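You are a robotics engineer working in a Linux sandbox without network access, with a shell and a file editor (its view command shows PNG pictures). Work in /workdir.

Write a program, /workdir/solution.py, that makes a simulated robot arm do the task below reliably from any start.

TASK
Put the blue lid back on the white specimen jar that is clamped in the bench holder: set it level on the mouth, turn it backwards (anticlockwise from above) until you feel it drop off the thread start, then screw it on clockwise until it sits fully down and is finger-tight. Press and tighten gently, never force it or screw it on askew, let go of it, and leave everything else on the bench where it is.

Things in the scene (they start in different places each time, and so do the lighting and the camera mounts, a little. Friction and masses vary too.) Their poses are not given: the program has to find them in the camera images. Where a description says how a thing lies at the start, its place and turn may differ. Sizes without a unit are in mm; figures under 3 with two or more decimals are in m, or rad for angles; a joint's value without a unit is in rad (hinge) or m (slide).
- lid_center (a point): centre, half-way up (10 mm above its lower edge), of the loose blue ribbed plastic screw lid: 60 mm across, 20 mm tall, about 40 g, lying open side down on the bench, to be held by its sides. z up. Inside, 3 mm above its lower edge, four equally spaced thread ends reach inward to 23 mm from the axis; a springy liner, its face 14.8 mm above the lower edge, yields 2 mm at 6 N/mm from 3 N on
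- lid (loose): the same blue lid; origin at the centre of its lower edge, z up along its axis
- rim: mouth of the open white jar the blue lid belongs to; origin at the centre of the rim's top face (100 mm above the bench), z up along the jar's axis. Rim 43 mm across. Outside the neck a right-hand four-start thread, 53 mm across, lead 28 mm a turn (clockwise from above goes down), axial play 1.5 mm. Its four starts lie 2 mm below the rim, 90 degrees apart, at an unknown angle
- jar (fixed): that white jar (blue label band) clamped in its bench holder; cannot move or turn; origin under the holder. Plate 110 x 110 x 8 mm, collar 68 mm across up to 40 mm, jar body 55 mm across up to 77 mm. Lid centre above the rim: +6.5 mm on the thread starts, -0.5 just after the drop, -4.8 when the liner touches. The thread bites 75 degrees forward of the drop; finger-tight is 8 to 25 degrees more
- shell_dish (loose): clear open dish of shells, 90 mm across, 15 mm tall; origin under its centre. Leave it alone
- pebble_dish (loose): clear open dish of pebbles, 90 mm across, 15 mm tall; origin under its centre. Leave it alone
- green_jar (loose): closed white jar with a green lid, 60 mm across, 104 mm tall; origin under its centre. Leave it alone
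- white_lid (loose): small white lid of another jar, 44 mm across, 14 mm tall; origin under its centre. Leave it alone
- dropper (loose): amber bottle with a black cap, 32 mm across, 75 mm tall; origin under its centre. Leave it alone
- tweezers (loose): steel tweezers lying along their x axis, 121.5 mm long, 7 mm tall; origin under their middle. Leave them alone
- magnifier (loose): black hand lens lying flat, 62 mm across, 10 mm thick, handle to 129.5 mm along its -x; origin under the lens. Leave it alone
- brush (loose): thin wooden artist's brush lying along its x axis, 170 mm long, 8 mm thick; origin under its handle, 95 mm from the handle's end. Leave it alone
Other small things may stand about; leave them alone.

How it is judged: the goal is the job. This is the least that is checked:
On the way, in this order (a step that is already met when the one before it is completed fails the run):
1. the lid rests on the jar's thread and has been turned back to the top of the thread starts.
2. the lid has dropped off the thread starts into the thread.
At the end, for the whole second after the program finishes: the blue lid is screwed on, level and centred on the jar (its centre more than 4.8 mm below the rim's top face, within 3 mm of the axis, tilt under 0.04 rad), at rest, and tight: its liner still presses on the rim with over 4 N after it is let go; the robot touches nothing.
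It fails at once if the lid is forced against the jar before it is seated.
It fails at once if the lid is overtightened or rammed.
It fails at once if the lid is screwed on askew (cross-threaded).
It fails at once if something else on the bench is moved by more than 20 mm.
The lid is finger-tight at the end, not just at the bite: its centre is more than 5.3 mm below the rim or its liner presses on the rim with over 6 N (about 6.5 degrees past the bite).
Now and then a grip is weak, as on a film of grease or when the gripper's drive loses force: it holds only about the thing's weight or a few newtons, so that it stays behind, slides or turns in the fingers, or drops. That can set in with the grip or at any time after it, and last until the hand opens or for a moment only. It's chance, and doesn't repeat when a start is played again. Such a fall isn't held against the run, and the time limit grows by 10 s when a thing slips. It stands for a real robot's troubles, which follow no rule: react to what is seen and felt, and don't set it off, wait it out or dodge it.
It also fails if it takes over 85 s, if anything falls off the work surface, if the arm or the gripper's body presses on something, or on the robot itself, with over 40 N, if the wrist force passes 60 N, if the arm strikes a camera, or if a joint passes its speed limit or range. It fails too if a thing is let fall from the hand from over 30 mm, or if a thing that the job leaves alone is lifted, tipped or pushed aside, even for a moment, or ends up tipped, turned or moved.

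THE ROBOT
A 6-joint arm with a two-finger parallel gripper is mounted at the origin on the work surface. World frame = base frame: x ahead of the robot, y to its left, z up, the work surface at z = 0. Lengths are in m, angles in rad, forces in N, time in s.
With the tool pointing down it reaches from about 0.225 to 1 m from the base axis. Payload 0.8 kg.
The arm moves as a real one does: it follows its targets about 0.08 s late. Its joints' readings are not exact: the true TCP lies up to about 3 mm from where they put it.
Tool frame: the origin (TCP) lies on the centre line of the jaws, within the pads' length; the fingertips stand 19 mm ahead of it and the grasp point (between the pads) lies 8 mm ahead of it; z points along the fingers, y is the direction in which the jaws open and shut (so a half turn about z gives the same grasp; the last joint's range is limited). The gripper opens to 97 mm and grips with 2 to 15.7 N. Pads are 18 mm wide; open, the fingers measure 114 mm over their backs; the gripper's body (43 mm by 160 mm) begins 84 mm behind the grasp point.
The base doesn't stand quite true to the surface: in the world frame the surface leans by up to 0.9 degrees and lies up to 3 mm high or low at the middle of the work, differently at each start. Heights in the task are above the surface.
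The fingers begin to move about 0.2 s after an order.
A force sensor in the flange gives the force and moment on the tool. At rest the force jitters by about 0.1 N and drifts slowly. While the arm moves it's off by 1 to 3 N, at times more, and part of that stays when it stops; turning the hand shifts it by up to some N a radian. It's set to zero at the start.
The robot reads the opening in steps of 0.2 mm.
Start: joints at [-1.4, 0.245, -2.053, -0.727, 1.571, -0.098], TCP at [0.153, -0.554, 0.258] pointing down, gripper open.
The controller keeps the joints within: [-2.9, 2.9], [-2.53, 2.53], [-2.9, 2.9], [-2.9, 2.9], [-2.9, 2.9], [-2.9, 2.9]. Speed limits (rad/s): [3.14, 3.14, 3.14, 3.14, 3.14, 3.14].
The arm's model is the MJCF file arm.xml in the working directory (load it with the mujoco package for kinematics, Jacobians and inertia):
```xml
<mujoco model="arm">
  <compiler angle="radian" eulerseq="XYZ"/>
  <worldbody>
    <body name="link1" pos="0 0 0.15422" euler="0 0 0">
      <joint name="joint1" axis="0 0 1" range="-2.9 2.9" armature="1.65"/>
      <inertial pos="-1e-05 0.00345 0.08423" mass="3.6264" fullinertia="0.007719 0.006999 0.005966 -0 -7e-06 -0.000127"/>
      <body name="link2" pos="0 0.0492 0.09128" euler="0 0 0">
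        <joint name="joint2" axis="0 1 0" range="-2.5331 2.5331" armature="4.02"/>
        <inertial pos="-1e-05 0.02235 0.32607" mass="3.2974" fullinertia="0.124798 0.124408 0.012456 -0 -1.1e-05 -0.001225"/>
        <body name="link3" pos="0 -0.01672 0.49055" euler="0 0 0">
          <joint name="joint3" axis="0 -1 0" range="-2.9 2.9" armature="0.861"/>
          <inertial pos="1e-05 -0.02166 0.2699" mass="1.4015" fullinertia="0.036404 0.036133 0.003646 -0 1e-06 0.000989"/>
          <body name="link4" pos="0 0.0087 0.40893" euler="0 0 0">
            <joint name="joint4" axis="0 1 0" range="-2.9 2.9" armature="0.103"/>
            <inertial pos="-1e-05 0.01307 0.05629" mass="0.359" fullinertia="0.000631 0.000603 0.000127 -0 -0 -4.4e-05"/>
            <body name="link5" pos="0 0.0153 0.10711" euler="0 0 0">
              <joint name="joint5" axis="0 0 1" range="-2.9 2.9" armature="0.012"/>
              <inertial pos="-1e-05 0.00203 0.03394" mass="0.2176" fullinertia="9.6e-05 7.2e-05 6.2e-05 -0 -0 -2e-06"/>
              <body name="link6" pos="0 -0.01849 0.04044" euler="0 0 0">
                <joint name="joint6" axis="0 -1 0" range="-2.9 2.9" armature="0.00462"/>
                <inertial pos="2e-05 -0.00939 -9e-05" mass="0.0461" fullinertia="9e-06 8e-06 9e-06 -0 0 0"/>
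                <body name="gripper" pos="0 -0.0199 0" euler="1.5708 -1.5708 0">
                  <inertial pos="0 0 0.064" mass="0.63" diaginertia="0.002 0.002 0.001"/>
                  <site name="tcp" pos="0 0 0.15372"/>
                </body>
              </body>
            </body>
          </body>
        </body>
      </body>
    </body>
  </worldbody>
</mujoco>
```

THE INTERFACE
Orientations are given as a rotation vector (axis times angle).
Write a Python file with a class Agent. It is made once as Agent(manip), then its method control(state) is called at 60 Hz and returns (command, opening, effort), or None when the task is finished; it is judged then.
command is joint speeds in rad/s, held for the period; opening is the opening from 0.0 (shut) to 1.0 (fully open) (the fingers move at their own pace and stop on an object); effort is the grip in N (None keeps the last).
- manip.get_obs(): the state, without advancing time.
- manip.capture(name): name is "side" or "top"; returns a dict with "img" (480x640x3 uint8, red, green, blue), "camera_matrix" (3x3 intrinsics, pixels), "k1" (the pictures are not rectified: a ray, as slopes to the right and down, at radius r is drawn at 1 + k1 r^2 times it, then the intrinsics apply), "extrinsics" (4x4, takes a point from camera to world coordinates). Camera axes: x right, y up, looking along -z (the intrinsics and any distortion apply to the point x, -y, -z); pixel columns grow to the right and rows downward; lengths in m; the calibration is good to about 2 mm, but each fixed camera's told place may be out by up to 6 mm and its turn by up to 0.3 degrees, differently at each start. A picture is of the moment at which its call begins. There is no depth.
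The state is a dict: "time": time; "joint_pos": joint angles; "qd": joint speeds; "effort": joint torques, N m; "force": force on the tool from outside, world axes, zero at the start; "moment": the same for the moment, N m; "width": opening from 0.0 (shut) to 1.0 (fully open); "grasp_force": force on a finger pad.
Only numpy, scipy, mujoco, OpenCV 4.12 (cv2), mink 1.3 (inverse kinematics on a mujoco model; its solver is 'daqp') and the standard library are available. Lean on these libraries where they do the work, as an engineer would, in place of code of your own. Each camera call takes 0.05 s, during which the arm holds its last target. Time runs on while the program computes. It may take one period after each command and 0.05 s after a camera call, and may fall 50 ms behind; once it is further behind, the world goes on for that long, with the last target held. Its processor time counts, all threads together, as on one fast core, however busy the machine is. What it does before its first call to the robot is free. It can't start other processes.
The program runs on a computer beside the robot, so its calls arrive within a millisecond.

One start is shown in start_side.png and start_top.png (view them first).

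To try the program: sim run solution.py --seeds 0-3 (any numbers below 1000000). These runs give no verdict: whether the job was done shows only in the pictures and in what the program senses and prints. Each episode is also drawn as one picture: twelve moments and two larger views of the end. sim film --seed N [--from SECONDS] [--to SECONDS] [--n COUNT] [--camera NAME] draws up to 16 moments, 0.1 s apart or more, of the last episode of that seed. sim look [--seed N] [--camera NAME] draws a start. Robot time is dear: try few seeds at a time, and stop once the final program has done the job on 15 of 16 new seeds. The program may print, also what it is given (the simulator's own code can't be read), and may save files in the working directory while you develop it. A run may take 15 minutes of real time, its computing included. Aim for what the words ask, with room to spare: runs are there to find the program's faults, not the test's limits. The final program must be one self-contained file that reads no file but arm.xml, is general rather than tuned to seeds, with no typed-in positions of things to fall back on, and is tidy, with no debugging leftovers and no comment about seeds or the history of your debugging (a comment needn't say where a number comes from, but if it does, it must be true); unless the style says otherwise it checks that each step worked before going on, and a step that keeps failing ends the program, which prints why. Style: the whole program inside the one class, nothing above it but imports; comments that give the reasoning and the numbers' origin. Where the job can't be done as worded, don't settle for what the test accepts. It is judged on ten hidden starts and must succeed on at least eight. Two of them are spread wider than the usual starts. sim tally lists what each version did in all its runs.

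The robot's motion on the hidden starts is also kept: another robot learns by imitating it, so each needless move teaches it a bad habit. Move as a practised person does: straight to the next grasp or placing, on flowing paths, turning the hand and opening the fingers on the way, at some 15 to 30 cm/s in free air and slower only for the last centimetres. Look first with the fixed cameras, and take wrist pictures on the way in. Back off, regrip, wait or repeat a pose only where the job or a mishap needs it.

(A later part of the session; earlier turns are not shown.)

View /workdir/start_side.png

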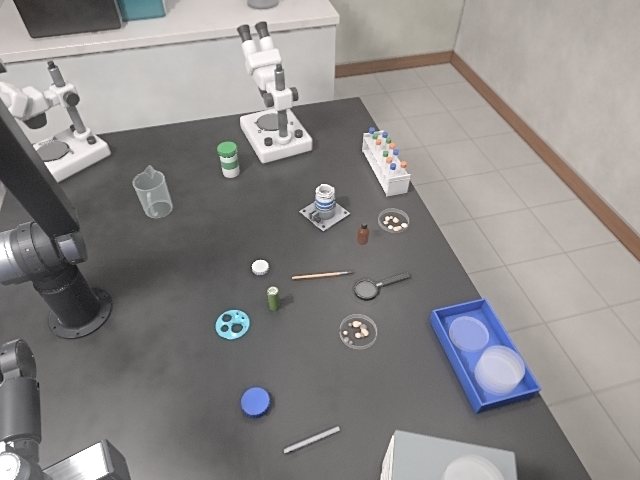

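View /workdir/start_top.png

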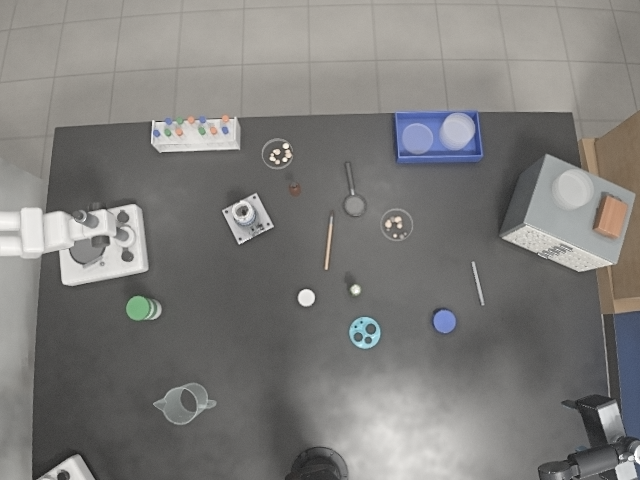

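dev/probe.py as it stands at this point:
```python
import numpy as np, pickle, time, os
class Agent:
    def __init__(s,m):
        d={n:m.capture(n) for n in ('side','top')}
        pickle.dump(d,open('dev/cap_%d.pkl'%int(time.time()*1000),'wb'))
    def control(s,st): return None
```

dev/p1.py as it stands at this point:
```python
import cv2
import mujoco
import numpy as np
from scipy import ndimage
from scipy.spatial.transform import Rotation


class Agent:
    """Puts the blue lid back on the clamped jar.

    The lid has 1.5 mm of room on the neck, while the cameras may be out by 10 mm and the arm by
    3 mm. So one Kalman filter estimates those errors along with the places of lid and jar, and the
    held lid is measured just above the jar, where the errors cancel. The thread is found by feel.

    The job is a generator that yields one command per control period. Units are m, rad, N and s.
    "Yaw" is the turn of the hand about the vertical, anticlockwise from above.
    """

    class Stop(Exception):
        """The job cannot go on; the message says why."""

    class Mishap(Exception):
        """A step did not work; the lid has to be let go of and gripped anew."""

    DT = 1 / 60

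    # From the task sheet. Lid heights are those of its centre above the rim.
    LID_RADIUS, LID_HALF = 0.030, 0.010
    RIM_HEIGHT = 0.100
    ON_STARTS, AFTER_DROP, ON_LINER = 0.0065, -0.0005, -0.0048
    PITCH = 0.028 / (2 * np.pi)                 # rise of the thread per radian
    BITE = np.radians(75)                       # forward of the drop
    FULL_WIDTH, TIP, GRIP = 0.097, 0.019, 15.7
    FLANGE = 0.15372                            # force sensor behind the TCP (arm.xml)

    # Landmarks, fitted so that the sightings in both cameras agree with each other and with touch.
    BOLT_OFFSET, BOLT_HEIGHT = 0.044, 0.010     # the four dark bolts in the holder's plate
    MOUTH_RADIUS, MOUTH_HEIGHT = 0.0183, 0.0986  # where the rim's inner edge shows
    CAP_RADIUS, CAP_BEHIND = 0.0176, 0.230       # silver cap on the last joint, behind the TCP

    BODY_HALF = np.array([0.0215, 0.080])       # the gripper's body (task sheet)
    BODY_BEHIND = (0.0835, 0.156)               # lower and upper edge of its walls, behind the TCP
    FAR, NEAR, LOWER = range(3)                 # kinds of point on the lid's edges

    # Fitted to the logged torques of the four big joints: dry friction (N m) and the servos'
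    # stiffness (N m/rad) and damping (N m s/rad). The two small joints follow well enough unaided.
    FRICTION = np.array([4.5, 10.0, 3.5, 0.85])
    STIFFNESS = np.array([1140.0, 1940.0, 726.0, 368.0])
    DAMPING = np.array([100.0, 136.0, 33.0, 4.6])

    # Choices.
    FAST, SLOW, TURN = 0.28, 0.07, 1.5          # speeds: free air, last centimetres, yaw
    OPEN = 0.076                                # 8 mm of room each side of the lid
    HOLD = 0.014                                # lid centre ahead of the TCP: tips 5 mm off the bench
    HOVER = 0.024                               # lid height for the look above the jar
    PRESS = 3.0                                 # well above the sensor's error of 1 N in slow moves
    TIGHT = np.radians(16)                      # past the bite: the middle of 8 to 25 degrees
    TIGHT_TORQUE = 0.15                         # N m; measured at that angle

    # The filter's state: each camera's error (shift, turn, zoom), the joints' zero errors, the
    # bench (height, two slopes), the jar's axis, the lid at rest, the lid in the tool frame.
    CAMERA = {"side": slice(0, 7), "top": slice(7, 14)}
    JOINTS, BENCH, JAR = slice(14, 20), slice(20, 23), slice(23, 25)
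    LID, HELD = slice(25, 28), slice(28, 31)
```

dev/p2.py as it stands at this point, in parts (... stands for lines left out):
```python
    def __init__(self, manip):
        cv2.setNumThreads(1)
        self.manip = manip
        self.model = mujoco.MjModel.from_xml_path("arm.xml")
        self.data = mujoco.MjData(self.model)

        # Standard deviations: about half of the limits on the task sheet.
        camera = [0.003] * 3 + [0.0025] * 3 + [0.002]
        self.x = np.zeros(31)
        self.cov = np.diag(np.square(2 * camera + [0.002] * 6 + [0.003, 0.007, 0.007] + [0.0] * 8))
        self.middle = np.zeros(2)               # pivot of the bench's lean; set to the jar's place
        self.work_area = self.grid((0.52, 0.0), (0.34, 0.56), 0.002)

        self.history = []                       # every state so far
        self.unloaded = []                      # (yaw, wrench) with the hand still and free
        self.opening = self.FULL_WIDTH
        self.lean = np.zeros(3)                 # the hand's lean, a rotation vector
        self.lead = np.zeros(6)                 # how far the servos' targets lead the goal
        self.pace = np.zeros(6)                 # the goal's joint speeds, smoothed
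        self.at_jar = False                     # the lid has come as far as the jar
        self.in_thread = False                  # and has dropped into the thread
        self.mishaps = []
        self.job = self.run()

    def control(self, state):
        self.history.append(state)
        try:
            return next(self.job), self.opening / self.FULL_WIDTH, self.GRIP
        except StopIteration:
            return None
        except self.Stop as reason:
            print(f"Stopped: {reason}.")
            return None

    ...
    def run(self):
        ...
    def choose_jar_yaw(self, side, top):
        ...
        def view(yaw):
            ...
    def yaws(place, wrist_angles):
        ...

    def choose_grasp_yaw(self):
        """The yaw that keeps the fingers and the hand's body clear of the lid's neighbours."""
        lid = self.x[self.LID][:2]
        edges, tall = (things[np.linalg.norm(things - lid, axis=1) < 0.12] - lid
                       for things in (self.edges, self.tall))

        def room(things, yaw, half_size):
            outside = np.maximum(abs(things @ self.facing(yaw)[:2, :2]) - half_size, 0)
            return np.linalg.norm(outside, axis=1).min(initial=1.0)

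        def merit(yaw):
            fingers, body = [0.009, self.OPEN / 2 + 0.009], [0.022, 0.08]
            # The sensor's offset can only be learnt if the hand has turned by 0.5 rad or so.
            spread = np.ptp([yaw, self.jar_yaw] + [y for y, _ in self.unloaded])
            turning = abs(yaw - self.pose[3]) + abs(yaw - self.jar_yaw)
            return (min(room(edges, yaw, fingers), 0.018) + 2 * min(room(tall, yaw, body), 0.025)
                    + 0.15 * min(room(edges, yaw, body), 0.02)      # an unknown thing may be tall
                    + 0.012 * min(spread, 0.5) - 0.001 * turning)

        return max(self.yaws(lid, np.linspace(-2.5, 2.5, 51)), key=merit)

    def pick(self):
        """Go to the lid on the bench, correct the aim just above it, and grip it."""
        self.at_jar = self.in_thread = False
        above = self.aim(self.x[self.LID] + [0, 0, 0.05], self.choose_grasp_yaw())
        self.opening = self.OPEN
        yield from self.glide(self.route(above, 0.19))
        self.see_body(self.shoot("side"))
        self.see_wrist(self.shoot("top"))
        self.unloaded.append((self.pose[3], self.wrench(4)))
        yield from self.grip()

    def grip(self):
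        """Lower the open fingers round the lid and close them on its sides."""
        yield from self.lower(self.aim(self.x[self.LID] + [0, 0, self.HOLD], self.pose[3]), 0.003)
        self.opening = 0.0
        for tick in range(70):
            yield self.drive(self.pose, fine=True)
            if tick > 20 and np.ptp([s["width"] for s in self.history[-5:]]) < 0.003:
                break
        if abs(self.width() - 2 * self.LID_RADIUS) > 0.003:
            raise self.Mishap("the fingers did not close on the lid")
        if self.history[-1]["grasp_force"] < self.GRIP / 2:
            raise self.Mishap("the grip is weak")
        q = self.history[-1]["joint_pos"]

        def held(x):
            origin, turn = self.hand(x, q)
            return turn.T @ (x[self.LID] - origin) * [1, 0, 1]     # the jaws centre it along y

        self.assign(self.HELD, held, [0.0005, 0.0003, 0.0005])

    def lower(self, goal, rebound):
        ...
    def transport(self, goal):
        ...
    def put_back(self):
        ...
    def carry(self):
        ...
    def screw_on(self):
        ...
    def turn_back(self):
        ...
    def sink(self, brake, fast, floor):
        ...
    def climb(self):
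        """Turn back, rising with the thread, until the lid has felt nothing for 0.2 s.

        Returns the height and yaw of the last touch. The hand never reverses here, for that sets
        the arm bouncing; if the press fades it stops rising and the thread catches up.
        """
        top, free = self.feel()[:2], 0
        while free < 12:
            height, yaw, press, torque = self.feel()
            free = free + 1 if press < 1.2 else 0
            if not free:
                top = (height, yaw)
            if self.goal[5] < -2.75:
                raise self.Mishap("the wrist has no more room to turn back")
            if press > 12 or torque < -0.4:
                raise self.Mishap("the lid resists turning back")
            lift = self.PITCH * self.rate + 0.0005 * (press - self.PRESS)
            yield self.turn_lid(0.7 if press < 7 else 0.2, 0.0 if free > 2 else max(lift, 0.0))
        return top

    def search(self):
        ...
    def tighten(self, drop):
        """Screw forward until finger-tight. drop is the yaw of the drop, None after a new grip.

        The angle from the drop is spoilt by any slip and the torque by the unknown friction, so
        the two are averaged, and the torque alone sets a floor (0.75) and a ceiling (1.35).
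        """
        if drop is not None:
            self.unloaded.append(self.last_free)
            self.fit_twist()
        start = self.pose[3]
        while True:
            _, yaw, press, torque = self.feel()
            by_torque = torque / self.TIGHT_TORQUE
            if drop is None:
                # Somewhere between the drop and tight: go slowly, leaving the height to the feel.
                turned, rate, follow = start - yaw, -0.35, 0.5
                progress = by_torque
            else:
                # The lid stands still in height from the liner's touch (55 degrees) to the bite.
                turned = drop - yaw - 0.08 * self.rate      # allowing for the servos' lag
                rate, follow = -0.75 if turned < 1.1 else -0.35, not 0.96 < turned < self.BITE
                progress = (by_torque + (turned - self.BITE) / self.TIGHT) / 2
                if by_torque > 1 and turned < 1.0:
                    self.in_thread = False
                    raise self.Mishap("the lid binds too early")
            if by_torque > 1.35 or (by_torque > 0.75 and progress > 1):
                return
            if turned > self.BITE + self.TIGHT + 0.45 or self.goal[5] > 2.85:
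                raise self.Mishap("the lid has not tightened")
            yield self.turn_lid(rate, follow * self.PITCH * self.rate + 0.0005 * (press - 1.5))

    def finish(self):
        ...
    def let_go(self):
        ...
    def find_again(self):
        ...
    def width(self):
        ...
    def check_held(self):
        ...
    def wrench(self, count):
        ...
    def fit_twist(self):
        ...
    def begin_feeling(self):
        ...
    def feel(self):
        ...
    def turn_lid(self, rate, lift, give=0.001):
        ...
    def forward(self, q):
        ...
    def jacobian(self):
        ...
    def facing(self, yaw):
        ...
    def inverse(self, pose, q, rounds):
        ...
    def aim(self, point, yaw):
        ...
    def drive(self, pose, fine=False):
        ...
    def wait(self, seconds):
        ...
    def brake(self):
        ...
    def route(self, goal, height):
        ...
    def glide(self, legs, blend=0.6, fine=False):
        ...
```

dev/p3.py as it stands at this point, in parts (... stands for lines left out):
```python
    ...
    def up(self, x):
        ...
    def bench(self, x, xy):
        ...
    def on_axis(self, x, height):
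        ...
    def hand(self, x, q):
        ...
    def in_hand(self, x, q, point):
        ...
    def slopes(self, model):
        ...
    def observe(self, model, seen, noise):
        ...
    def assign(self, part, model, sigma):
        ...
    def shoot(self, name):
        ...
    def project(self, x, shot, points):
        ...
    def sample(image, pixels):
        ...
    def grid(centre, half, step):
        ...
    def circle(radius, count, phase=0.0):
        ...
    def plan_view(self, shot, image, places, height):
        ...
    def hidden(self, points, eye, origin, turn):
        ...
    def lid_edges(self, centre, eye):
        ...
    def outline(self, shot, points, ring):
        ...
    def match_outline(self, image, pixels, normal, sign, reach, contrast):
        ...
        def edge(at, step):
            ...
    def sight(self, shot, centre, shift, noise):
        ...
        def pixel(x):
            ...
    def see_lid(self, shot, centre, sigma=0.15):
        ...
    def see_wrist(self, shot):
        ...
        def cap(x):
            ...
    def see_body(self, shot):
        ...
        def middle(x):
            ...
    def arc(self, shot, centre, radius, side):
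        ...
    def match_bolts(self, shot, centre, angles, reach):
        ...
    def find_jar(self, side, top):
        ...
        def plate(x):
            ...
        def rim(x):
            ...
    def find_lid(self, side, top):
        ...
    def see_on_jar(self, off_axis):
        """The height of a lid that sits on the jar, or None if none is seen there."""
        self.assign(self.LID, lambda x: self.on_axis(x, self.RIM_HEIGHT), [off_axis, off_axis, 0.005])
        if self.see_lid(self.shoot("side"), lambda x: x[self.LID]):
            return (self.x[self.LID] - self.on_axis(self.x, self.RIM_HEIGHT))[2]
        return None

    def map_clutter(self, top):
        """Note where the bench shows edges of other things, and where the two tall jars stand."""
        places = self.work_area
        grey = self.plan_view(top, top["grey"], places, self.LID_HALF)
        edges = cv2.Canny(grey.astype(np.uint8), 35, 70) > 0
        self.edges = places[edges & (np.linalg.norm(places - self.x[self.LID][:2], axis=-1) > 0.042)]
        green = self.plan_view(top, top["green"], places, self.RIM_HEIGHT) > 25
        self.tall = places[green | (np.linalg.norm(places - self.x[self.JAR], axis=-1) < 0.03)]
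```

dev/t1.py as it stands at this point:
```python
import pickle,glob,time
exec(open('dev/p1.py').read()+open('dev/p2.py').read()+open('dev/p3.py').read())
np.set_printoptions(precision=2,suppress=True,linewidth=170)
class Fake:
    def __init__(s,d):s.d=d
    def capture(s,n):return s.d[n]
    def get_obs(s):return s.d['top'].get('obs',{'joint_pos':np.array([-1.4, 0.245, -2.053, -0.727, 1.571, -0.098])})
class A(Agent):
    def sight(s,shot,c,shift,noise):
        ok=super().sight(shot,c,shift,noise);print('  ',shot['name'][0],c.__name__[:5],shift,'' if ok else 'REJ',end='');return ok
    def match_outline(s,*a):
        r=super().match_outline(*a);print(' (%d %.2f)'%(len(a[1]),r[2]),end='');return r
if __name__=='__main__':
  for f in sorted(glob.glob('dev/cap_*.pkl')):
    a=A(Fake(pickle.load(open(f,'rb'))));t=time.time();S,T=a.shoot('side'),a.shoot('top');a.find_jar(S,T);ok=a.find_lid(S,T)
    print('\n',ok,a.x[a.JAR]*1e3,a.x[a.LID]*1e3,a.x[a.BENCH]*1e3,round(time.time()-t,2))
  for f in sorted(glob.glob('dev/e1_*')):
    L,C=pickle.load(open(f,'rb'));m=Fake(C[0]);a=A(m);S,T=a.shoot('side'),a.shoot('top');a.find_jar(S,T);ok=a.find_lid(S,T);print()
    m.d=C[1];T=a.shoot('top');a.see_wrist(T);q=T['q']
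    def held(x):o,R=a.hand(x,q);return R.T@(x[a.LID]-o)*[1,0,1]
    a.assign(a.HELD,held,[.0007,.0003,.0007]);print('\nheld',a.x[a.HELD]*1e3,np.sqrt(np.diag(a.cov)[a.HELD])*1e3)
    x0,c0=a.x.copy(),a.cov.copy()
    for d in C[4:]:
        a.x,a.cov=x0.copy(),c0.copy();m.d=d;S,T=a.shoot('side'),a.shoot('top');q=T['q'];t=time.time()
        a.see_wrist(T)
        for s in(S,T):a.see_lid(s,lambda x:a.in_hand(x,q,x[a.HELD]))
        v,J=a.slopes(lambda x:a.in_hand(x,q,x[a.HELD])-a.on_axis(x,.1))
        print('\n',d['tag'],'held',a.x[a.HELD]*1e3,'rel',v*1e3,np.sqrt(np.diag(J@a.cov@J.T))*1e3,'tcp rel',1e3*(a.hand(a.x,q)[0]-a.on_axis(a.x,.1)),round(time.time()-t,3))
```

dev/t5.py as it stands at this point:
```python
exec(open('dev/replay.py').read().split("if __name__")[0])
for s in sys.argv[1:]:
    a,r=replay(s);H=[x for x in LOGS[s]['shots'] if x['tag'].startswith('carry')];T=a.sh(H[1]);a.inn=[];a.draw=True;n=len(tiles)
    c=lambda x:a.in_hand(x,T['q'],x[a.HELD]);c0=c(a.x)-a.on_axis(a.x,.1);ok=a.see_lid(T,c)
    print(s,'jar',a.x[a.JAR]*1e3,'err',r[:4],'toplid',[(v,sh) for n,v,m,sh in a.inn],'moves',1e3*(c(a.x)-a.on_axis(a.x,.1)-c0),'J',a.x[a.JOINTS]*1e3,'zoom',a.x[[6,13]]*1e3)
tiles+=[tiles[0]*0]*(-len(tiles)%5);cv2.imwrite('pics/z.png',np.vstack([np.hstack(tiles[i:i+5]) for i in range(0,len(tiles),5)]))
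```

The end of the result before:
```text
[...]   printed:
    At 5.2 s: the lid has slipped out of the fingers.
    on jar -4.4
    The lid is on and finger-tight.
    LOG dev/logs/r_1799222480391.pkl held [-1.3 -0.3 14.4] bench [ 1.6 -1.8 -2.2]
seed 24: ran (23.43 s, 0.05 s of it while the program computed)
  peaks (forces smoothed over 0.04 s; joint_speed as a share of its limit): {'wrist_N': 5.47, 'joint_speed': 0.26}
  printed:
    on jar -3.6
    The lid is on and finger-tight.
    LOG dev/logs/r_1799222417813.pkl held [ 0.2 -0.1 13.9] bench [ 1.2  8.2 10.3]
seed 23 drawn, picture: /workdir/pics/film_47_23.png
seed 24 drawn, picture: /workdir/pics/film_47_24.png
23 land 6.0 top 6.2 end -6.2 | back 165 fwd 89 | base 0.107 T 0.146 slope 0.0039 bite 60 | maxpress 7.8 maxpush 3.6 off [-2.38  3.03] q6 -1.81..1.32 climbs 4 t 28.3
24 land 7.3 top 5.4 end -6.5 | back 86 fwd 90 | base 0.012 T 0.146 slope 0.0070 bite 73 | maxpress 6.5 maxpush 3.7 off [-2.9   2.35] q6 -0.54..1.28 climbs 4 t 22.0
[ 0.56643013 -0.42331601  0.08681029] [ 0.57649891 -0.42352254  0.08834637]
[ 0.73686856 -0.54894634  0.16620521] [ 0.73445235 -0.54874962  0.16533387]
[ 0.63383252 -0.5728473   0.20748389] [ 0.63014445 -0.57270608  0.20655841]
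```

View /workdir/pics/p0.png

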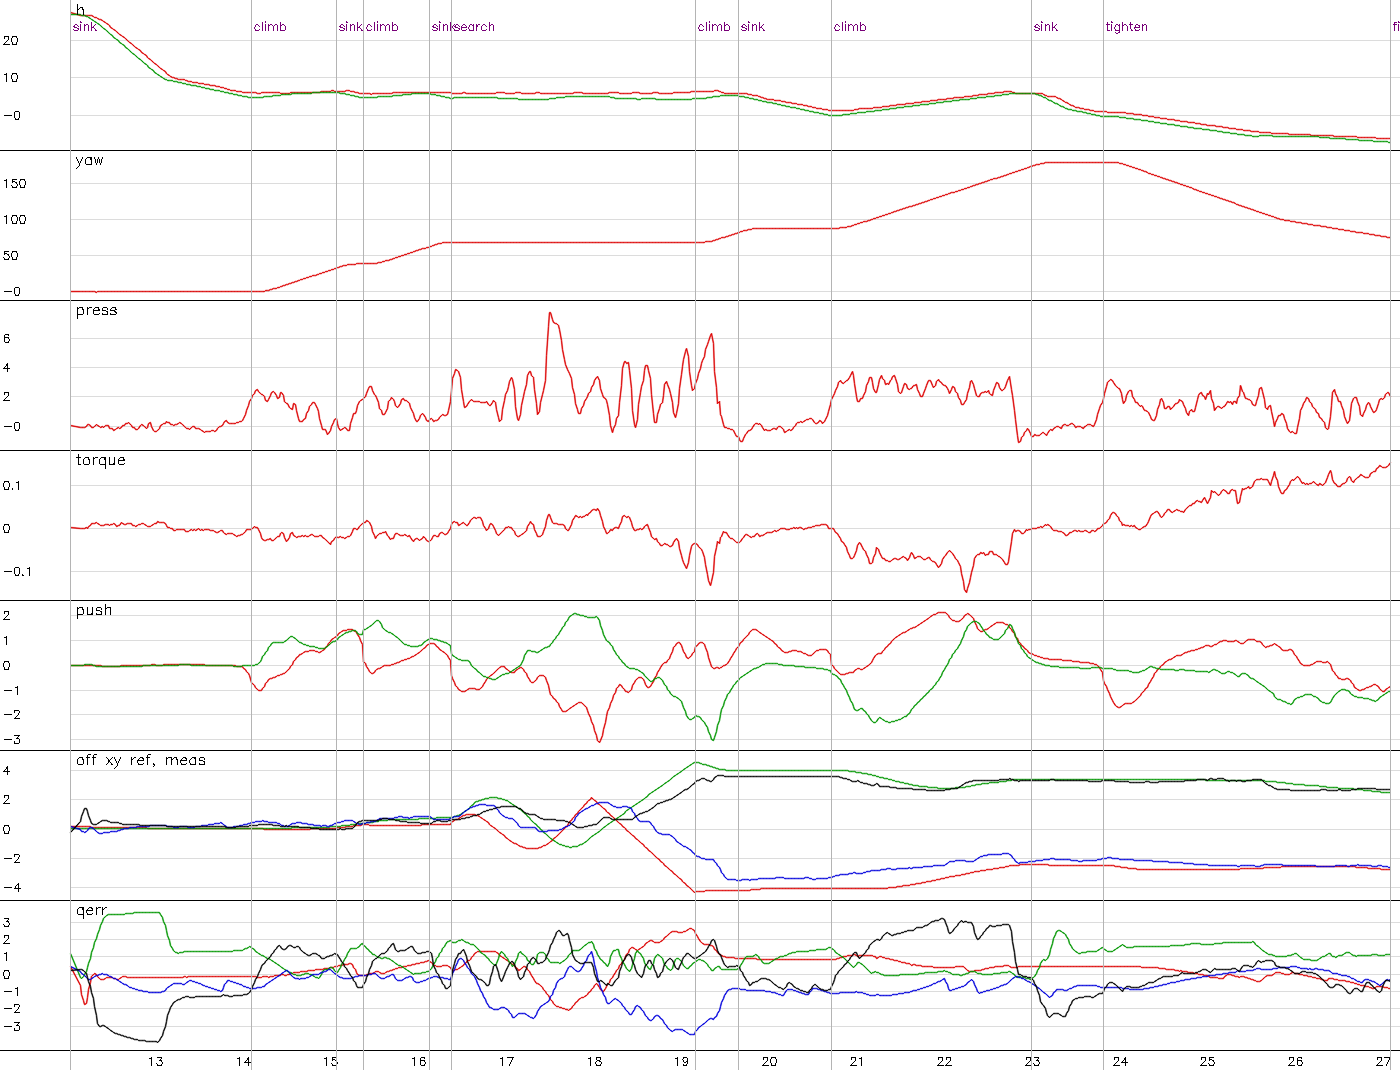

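```bash
cd /workdir; python - <<'E'
import pickle,numpy as np
for s in [23,24,21,20,19,18,17,16,15,14,13,12,8]:
    L=pickle.load(open(f'dev/logs/s{s}.pkl','rb'))['log'];T=[x for x in L if x['tag']=='tighten'];i=max(k for k,x in enumerate(L) if x['tag']=='tighten')
    off=np.mean([x['moment'][2] for x in L[i-2:i+1]])-L[i]['feel'][3]
    print(s,'last T %.3f'%L[i]['feel'][3],'peak after %.3f'%(max(x['moment'][2] for x in L[i:i+15])-off),'unloaded residual %.3f'%(np.mean([x['moment'][2] for x in L[-15:]])-off))
E
```

```text
23 last T 0.146 peak after 0.170 unloaded residual -0.008
24 last T 0.146 peak after 0.157 unloaded residual -0.007
21 last T 0.128 peak after 0.141 unloaded residual -0.012
20 last T 0.122 peak after 0.125 unloaded residual -0.000
19 last T 0.153 peak after 0.171 unloaded residual 0.002
18 last T 0.125 peak after 0.149 unloaded residual -0.005
17 last T 0.158 peak after 0.165 unloaded residual -0.000
16 last T 0.153 peak after 0.171 unloaded residual 0.007
15 last T 0.157 peak after 0.174 unloaded residual -0.012
14 last T 0.157 peak after 0.163 unloaded residual -0.025
13 last T 0.172 peak after 0.177 unloaded residual 0.009
12 last T 0.148 peak after 0.162 unloaded residual 0.009
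8 last T 0.142 peak after 0.160 unloaded residual 0.011
```

```bash
cd /workdir; python - <<'E'
exec(open('dev/sub.py').read())
sub('dev/p1.py',("    TIGHT = np","    LIGHT = 5.0                                 # a grip that turns the lid but lets the thread level it\n    TIGHT = np"))
sub('dev/p2.py',("self.opening / self.FULL_WIDTH, self.GRIP","self.opening / self.FULL_WIDTH, self.effort"),
("        self.opening = self.FULL_WIDTH\n","        self.opening, self.effort = self.FULL_WIDTH, self.GRIP\n"),
("        self.opening = 0.0\n","        self.opening, self.effort = 0.0, self.GRIP\n"),
("            lift = self.PITCH * self.rate + 0.0005 * (press - self.PRESS)\n","            self.effort = self.LIGHT if height < self.ON_STARTS - 0.003 else self.GRIP\n            lift = self.PITCH * self.rate + 0.0005 * (press - self.PRESS)\n"),
("                progress = (by_torque +","                self.effort = self.LIGHT if turned < 0.9 else self.GRIP\n                progress = (by_torque +"),
("self.route(above, 0.19)","self.route(above, 0.21)"),
("        yield from self.glide(self.route(above","        # The fingertips cross above the box beside the start (0.17 m tall in the pictures).\n        yield from self.glide(self.route(above"))
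cut('dev/p2.py',"        def room(things","        return max(self.yaws(lid",'''        def room(things, yaw, half_size):
            outside = np.maximum(abs(things @ self.facing(yaw)[:2, :2]) - half_size, 0)
            gap = np.linalg.norm(outside, axis=1).min(initial=0.02)
            return gap + 3 * min(gap, 0.005)    # the first millimetres matter most

        def merit(yaw):
            fingers, body = [0.009, self.OPEN / 2 + 0.009], [0.022, 0.08]
            # The sensor's offset can only be learnt if the hand has turned by 0.5 rad or so.
            spread = np.ptp([yaw, self.jar_yaw] + [y for y, _ in self.unloaded])
            turning = abs(yaw - self.pose[3]) + abs(yaw - self.jar_yaw)
            return (room(edges, yaw, fingers) + room(tall, yaw, body)
                    + 0.06 * room(edges, yaw, body)         # any other thing just might be tall
                    + 0.012 * min(spread, 0.5) - 0.001 * turning)

''')
p=open('dev/p3.py').read();p=p[:p.index("    def map_clutter")]+'''    def map_clutter(self, top):
        """Note where the bench shows edges of other things, and which may reach the hand's body.

        Those are the two jars, and fixtures: outlines longer than any loose thing (170 mm).
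        """
        places = self.work_area
        grey = self.plan_view(top, top["grey"], places, self.LID_HALF)
        edges = cv2.Canny(grey.astype(np.uint8), 35, 70)
        edges[np.linalg.norm(places - self.x[self.LID][:2], axis=-1) < 0.042] = 0
        _, labels, sizes, _ = cv2.connectedComponentsWithStats(edges)
        fixture = (edges > 0) & (sizes[labels, 2:4].max(-1) * 0.002 > 0.19)
        green = self.plan_view(top, top["green"], places, self.RIM_HEIGHT) > 25
        jar = np.linalg.norm(places - self.x[self.JAR], axis=-1) < 0.03
        self.edges, self.tall = places[edges > 0], places[fixture | green | jar]
''';open('dev/p3.py','w').write(p)
E
sim run dev/probe.py --seeds 100-135 | tail -1
cat > dev/t6.py <<'E'
import gc,time
exec(open('dev/t1.py').read().split("class A(")[0])
class A(Agent):
    def match_bolts(s,*a): r=super().match_bolts(*a);s.b.append(round(float(r[0]),2));return r
    def sight(s,shot,c,*a): ok=super().sight(shot,c,*a);s.ok+=ok;return ok
tiles=[]
for f in sorted(glob.glob('dev/cap_*.pkl')):
    gc.collect();a=A(Fake(pickle.load(open(f,'rb'))));a.b=[];a.ok=0;S,T=a.shoot('side'),a.shoot('top');a.find_jar(S,T);ok=a.find_lid(S,T);a.map_clutter(T)
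    a.pose=np.r_[.153,-.554,.258,-1.3];a.unloaded=[(-1.3,0)];a.jar_yaw=a.choose_jar_yaw(S,T);y=a.choose_grasp_yaw();l=a.x[a.LID].copy()
    print(ok,a.ok,a.x[a.JAR],l[:2],a.b,round(a.jar_yaw,2),round(y,2))
    im=T['img'][...,::-1].copy();P=lambda p:a.project(a.x,T,np.c_[p,np.full(len(p),.01)]).round().astype(int)
    for pts,c in((a.edges,(0,255,255)),(a.tall,(0,0,255))):
        u=P(pts);u=u[(u>=0).all(1)&(u<[640,480]).all(1)];im[u[:,1],u[:,0]]=c
    for h in([.009,.047],[.022,.08]):cv2.polylines(im,[P(l[:2]+(np.array([[1,1],[1,-1],[-1,-1],[-1,1]])*h)@a.facing(y)[:2,:2].T)],True,(0,255,0))
    cv2.drawMarker(im,tuple(a.project(a.x,T,a.on_axis(a.x,.1)).round().astype(int)),(255,0,255),0,10)
    tiles.append(im[130:370,120:520])
cv2.imwrite('pics/z.png',np.vstack([np.hstack(tiles[i:i+5]) for i in range(8,48,5)]))
E
python dev/t6.py
```

View /workdir/pics/z.png

```text
36 run
True 6 [0.54 0.09] [ 0.65 -0.21] [0.65, 0.34, 0.36, 0.24, 0.45, 0.65, 0.67] -1.24 -1.61
True 6 [ 0.46 -0.31] [0.63 0.33] [0.65, 0.38, 0.23, 0.41, 0.4, 0.65, 0.67] -1.79 -1.02
True 6 [0.44 0.09] [ 0.62 -0.18] [0.68, 0.26, 0.39, 0.29, 0.28, 0.68, 0.58] -1.21 -1.89
True 6 [0.59 0.29] [ 0.51 -0.08] [0.65, 0.41, 0.23, 0.27, 0.36, 0.65, 0.6] -0.94 -0.36
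True 6 [ 0.53 -0.21] [0.51 0.27] [0.69, 0.38, 0.45, 0.24, 0.31, 0.69, 0.73] -1.68 -1.51
True 6 [ 0.55 -0.18] [0.42 0.07] [0.66, 0.42, 0.38, 0.26, 0.25, 0.66, 0.72] -1.72 -2.22
True 6 [0.49 0.16] [ 0.54 -0.09] [0.37, 0.66, 0.23, 0.32, 0.26, 0.66, 0.68] -1.09 -0.66
True 6 [ 0.63 -0.12] [0.47 0.3 ] [0.66, 0.36, 0.26, 0.35, 0.39, 0.66, 0.71] -1.59 0.07
True 6 [0.43 0.18] [ 0.48 -0.18] [0.71, 0.35, 0.23, 0.28, 0.28, 0.71, 0.64] -1.01 -1.95
True 6 [ 0.58 -0.11] [0.47 0.09] [0.65, 0.29, 0.25, 0.36, 0.32, 0.65, 0.69] -1.58 -1.22
True 6 [0.58 0.1 ] [ 0.53 -0.16] [0.61, 0.28, 0.32, 0.23, 0.28, 0.61, 0.61] -1.23 -0.8
True 6 [0.38 0.26] [ 0.45 -0.24] [0.65, 0.35, 0.42, 0.48, 0.24, 0.65, 0.62] -0.79 0.02
True 6 [ 0.51 -0.23] [0.43 0.28] [0.67, 0.38, 0.25, 0.27, 0.26, 0.67, 0.77] -1.72 -0.53
True 6 [0.43 0.22] [ 0.54 -0.12] [0.69, 0.33, 0.24, 0.3, 0.41, 0.69, 0.57] -0.92 -0.83
True 6 [ 0.56 -0.25] [0.48 0.26] [0.65, 0.38, 0.38, 0.3, 0.21, 0.65, 0.73] -1.73 -1.8
True 6 [0.48 0.25] [ 0.64 -0.28] [0.64, 0.32, 0.24, 0.33, 0.33, 0.64, 0.61] -0.93 -0.81
True 6 [0.64 0.21] [ 0.53 -0.22] [0.66, 0.4, 0.38, 0.47, 0.22, 0.66, 0.64] -1.08 -2.1
True 6 [0.55 0.16] [ 0.56 -0.04] [0.47, 0.66, 0.22, 0.63, 0.35, 0.66, 0.64] -1.12 -1.57
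True 6 [0.59 0.32] [ 0.58 -0.27] [0.61, 0.19, 0.27, 0.42, 0.35, 0.61, 0.58] 0.7 0.46
True 6 [ 0.63 -0.3 ] [0.57 0.15] [0.68, 0.38, 0.52, 0.24, 0.34, 0.68, 0.75] -1.84 -1.75
True 6 [0.63 0.23] [ 0.41 -0.27] [0.64, 0.37, 0.49, 0.39, 0.25, 0.64, 0.64] -1.05 0.03
True 6 [ 0.61 -0.3 ] [0.61 0.14] [0.53, 0.66, 0.38, 0.23, 0.32, 0.66, 0.77] -1.46 -1.88
True 6 [ 0.61 -0.13] [0.56 0.23] [0.63, 0.34, 0.25, 0.34, 0.38, 0.63, 0.73] -1.61 -1.1
True 6 [0.57 0.08] [ 0.51 -0.19] [0.65, 0.4, 0.23, 0.3, 0.26, 0.65, 0.66] -1.26 -1.85
True 6 [0.42 0.28] [ 0.45 -0.19] [0.67, 0.36, 0.48, 0.25, 0.26, 0.67, 0.64] -0.81 0.31
True 6 [0.44 0.19] [ 0.52 -0.11] [0.65, 0.36, 0.45, 0.22, 0.23, 0.65, 0.62] -0.99 -0.7
True 6 [ 0.63 -0.28] [0.63 0.06] [0.65, 0.37, 0.26, 0.24, 0.28, 0.65, 0.72] -1.62 -2.21
True 6 [ 0.37 -0.3 ] [0.62 0.26] [0.68, 0.47, 0.3, 0.26, 0.34, 0.68, 0.74] -1.58 0.3
True 6 [0.52 0.16] [ 0.57 -0.23] [0.63, 0.25, 0.35, 0.46, 0.23, 0.63, 0.64] -1.11 -0.79
True 6 [0.64 0.18] [ 0.46 -0.22] [0.65, 0.34, 0.24, 0.34, 0.31, 0.65, 0.57] -1.12 -0.75
True 6 [ 0.55 -0.27] [0.52 0.21] [0.66, 0.33, 0.52, 0.24, 0.41, 0.66, 0.68] -1.75 -1.22
True 6 [0.58 0.23] [ 0.64 -0.25] [0.69, 0.32, 0.23, 0.25, 0.31, 0.69, 0.69] -1.02 -1.58
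True 6 [0.48 0.22] [ 0.52 -0.22] [0.71, 0.3, 0.33, 0.24, 0.43, 0.71, 0.63] -0.97 -0.8
True 6 [0.44 0.06] [ 0.51 -0.16] [0.65, 0.28, 0.27, 0.47, 0.26, 0.65, 0.69] -1.27 -2.71
True 6 [0.61 0.16] [ 0.57 -0.21] [0.58, 0.34, 0.25, 0.24, 0.31, 0.58, 0.65] -1.15 -2.35
True 6 [ 0.51 -0.09] [0.6  0.08] [0.65, 0.23, 0.37, 0.37, 0.29, 0.65, 0.73] -1.57 -2.46
True 6 [ 0.65 -0.16] [0.6  0.23] [0.64, 0.32, 0.24, 0.23, 0.27, 0.64, 0.67] -1.64 -1.83
True 6 [0.62 0.12] [ 0.55 -0.08] [0.62, 0.32, 0.25, 0.41, 0.27, 0.62, 0.64] -1.21 -1.75
True 6 [0.41 0.18] [ 0.51 -0.14] [0.66, 0.36, 0.33, 0.3, 0.26, 0.66, 0.68] -0.98 -0.27
True 6 [0.59 0.13] [ 0.49 -0.24] [0.62, 0.35, 0.38, 0.24, 0.25, 0.62, 0.64] -1.19 -0.07
True 6 [ 0.6  -0.06] [0.54 0.08] [0.63, 0.39, 0.23, 0.25, 0.22, 0.63, 0.67] -1.5 -1.95
True 6 [ 0.53 -0.17] [0.64 0.23] [0.64, 0.32, 0.25, 0.48, 0.53, 0.64, 0.73] -1.71 -1.86
True 6 [ 0.61 -0.25] [0.62 0.11] [0.66, 0.4, 0.23, 0.41, 0.33, 0.66, 0.72] -1.8 -1.52
True 6 [0.57 0.13] [ 0.44 -0.1 ] [0.65, 0.38, 0.25, 0.29, 0.25, 0.65, 0.66] -1.18 -0.03
True 6 [0.51 0.19] [ 0.62 -0.33] [0.61, 0.29, 0.27, 0.21, 0.32, 0.61, 0.59] -1.04 -1.59
True 6 [ 0.6 -0.2] [0.42 0.18] [0.67, 0.3, 0.25, 0.45, 0.26, 0.67, 0.62] -1.73 -1.89
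True 6 [ 0.48 -0.16] [0.66 0.06] [0.66, 0.35, 0.3, 0.3, 0.3, 0.67, 0.74] -1.72 -1.61
True 6 [0.63 0.2 ] [ 0.48 -0.23] [0.64, 0.34, 0.37, 0.26, 0.28, 0.64, 0.65] -1.09 -1.34
```

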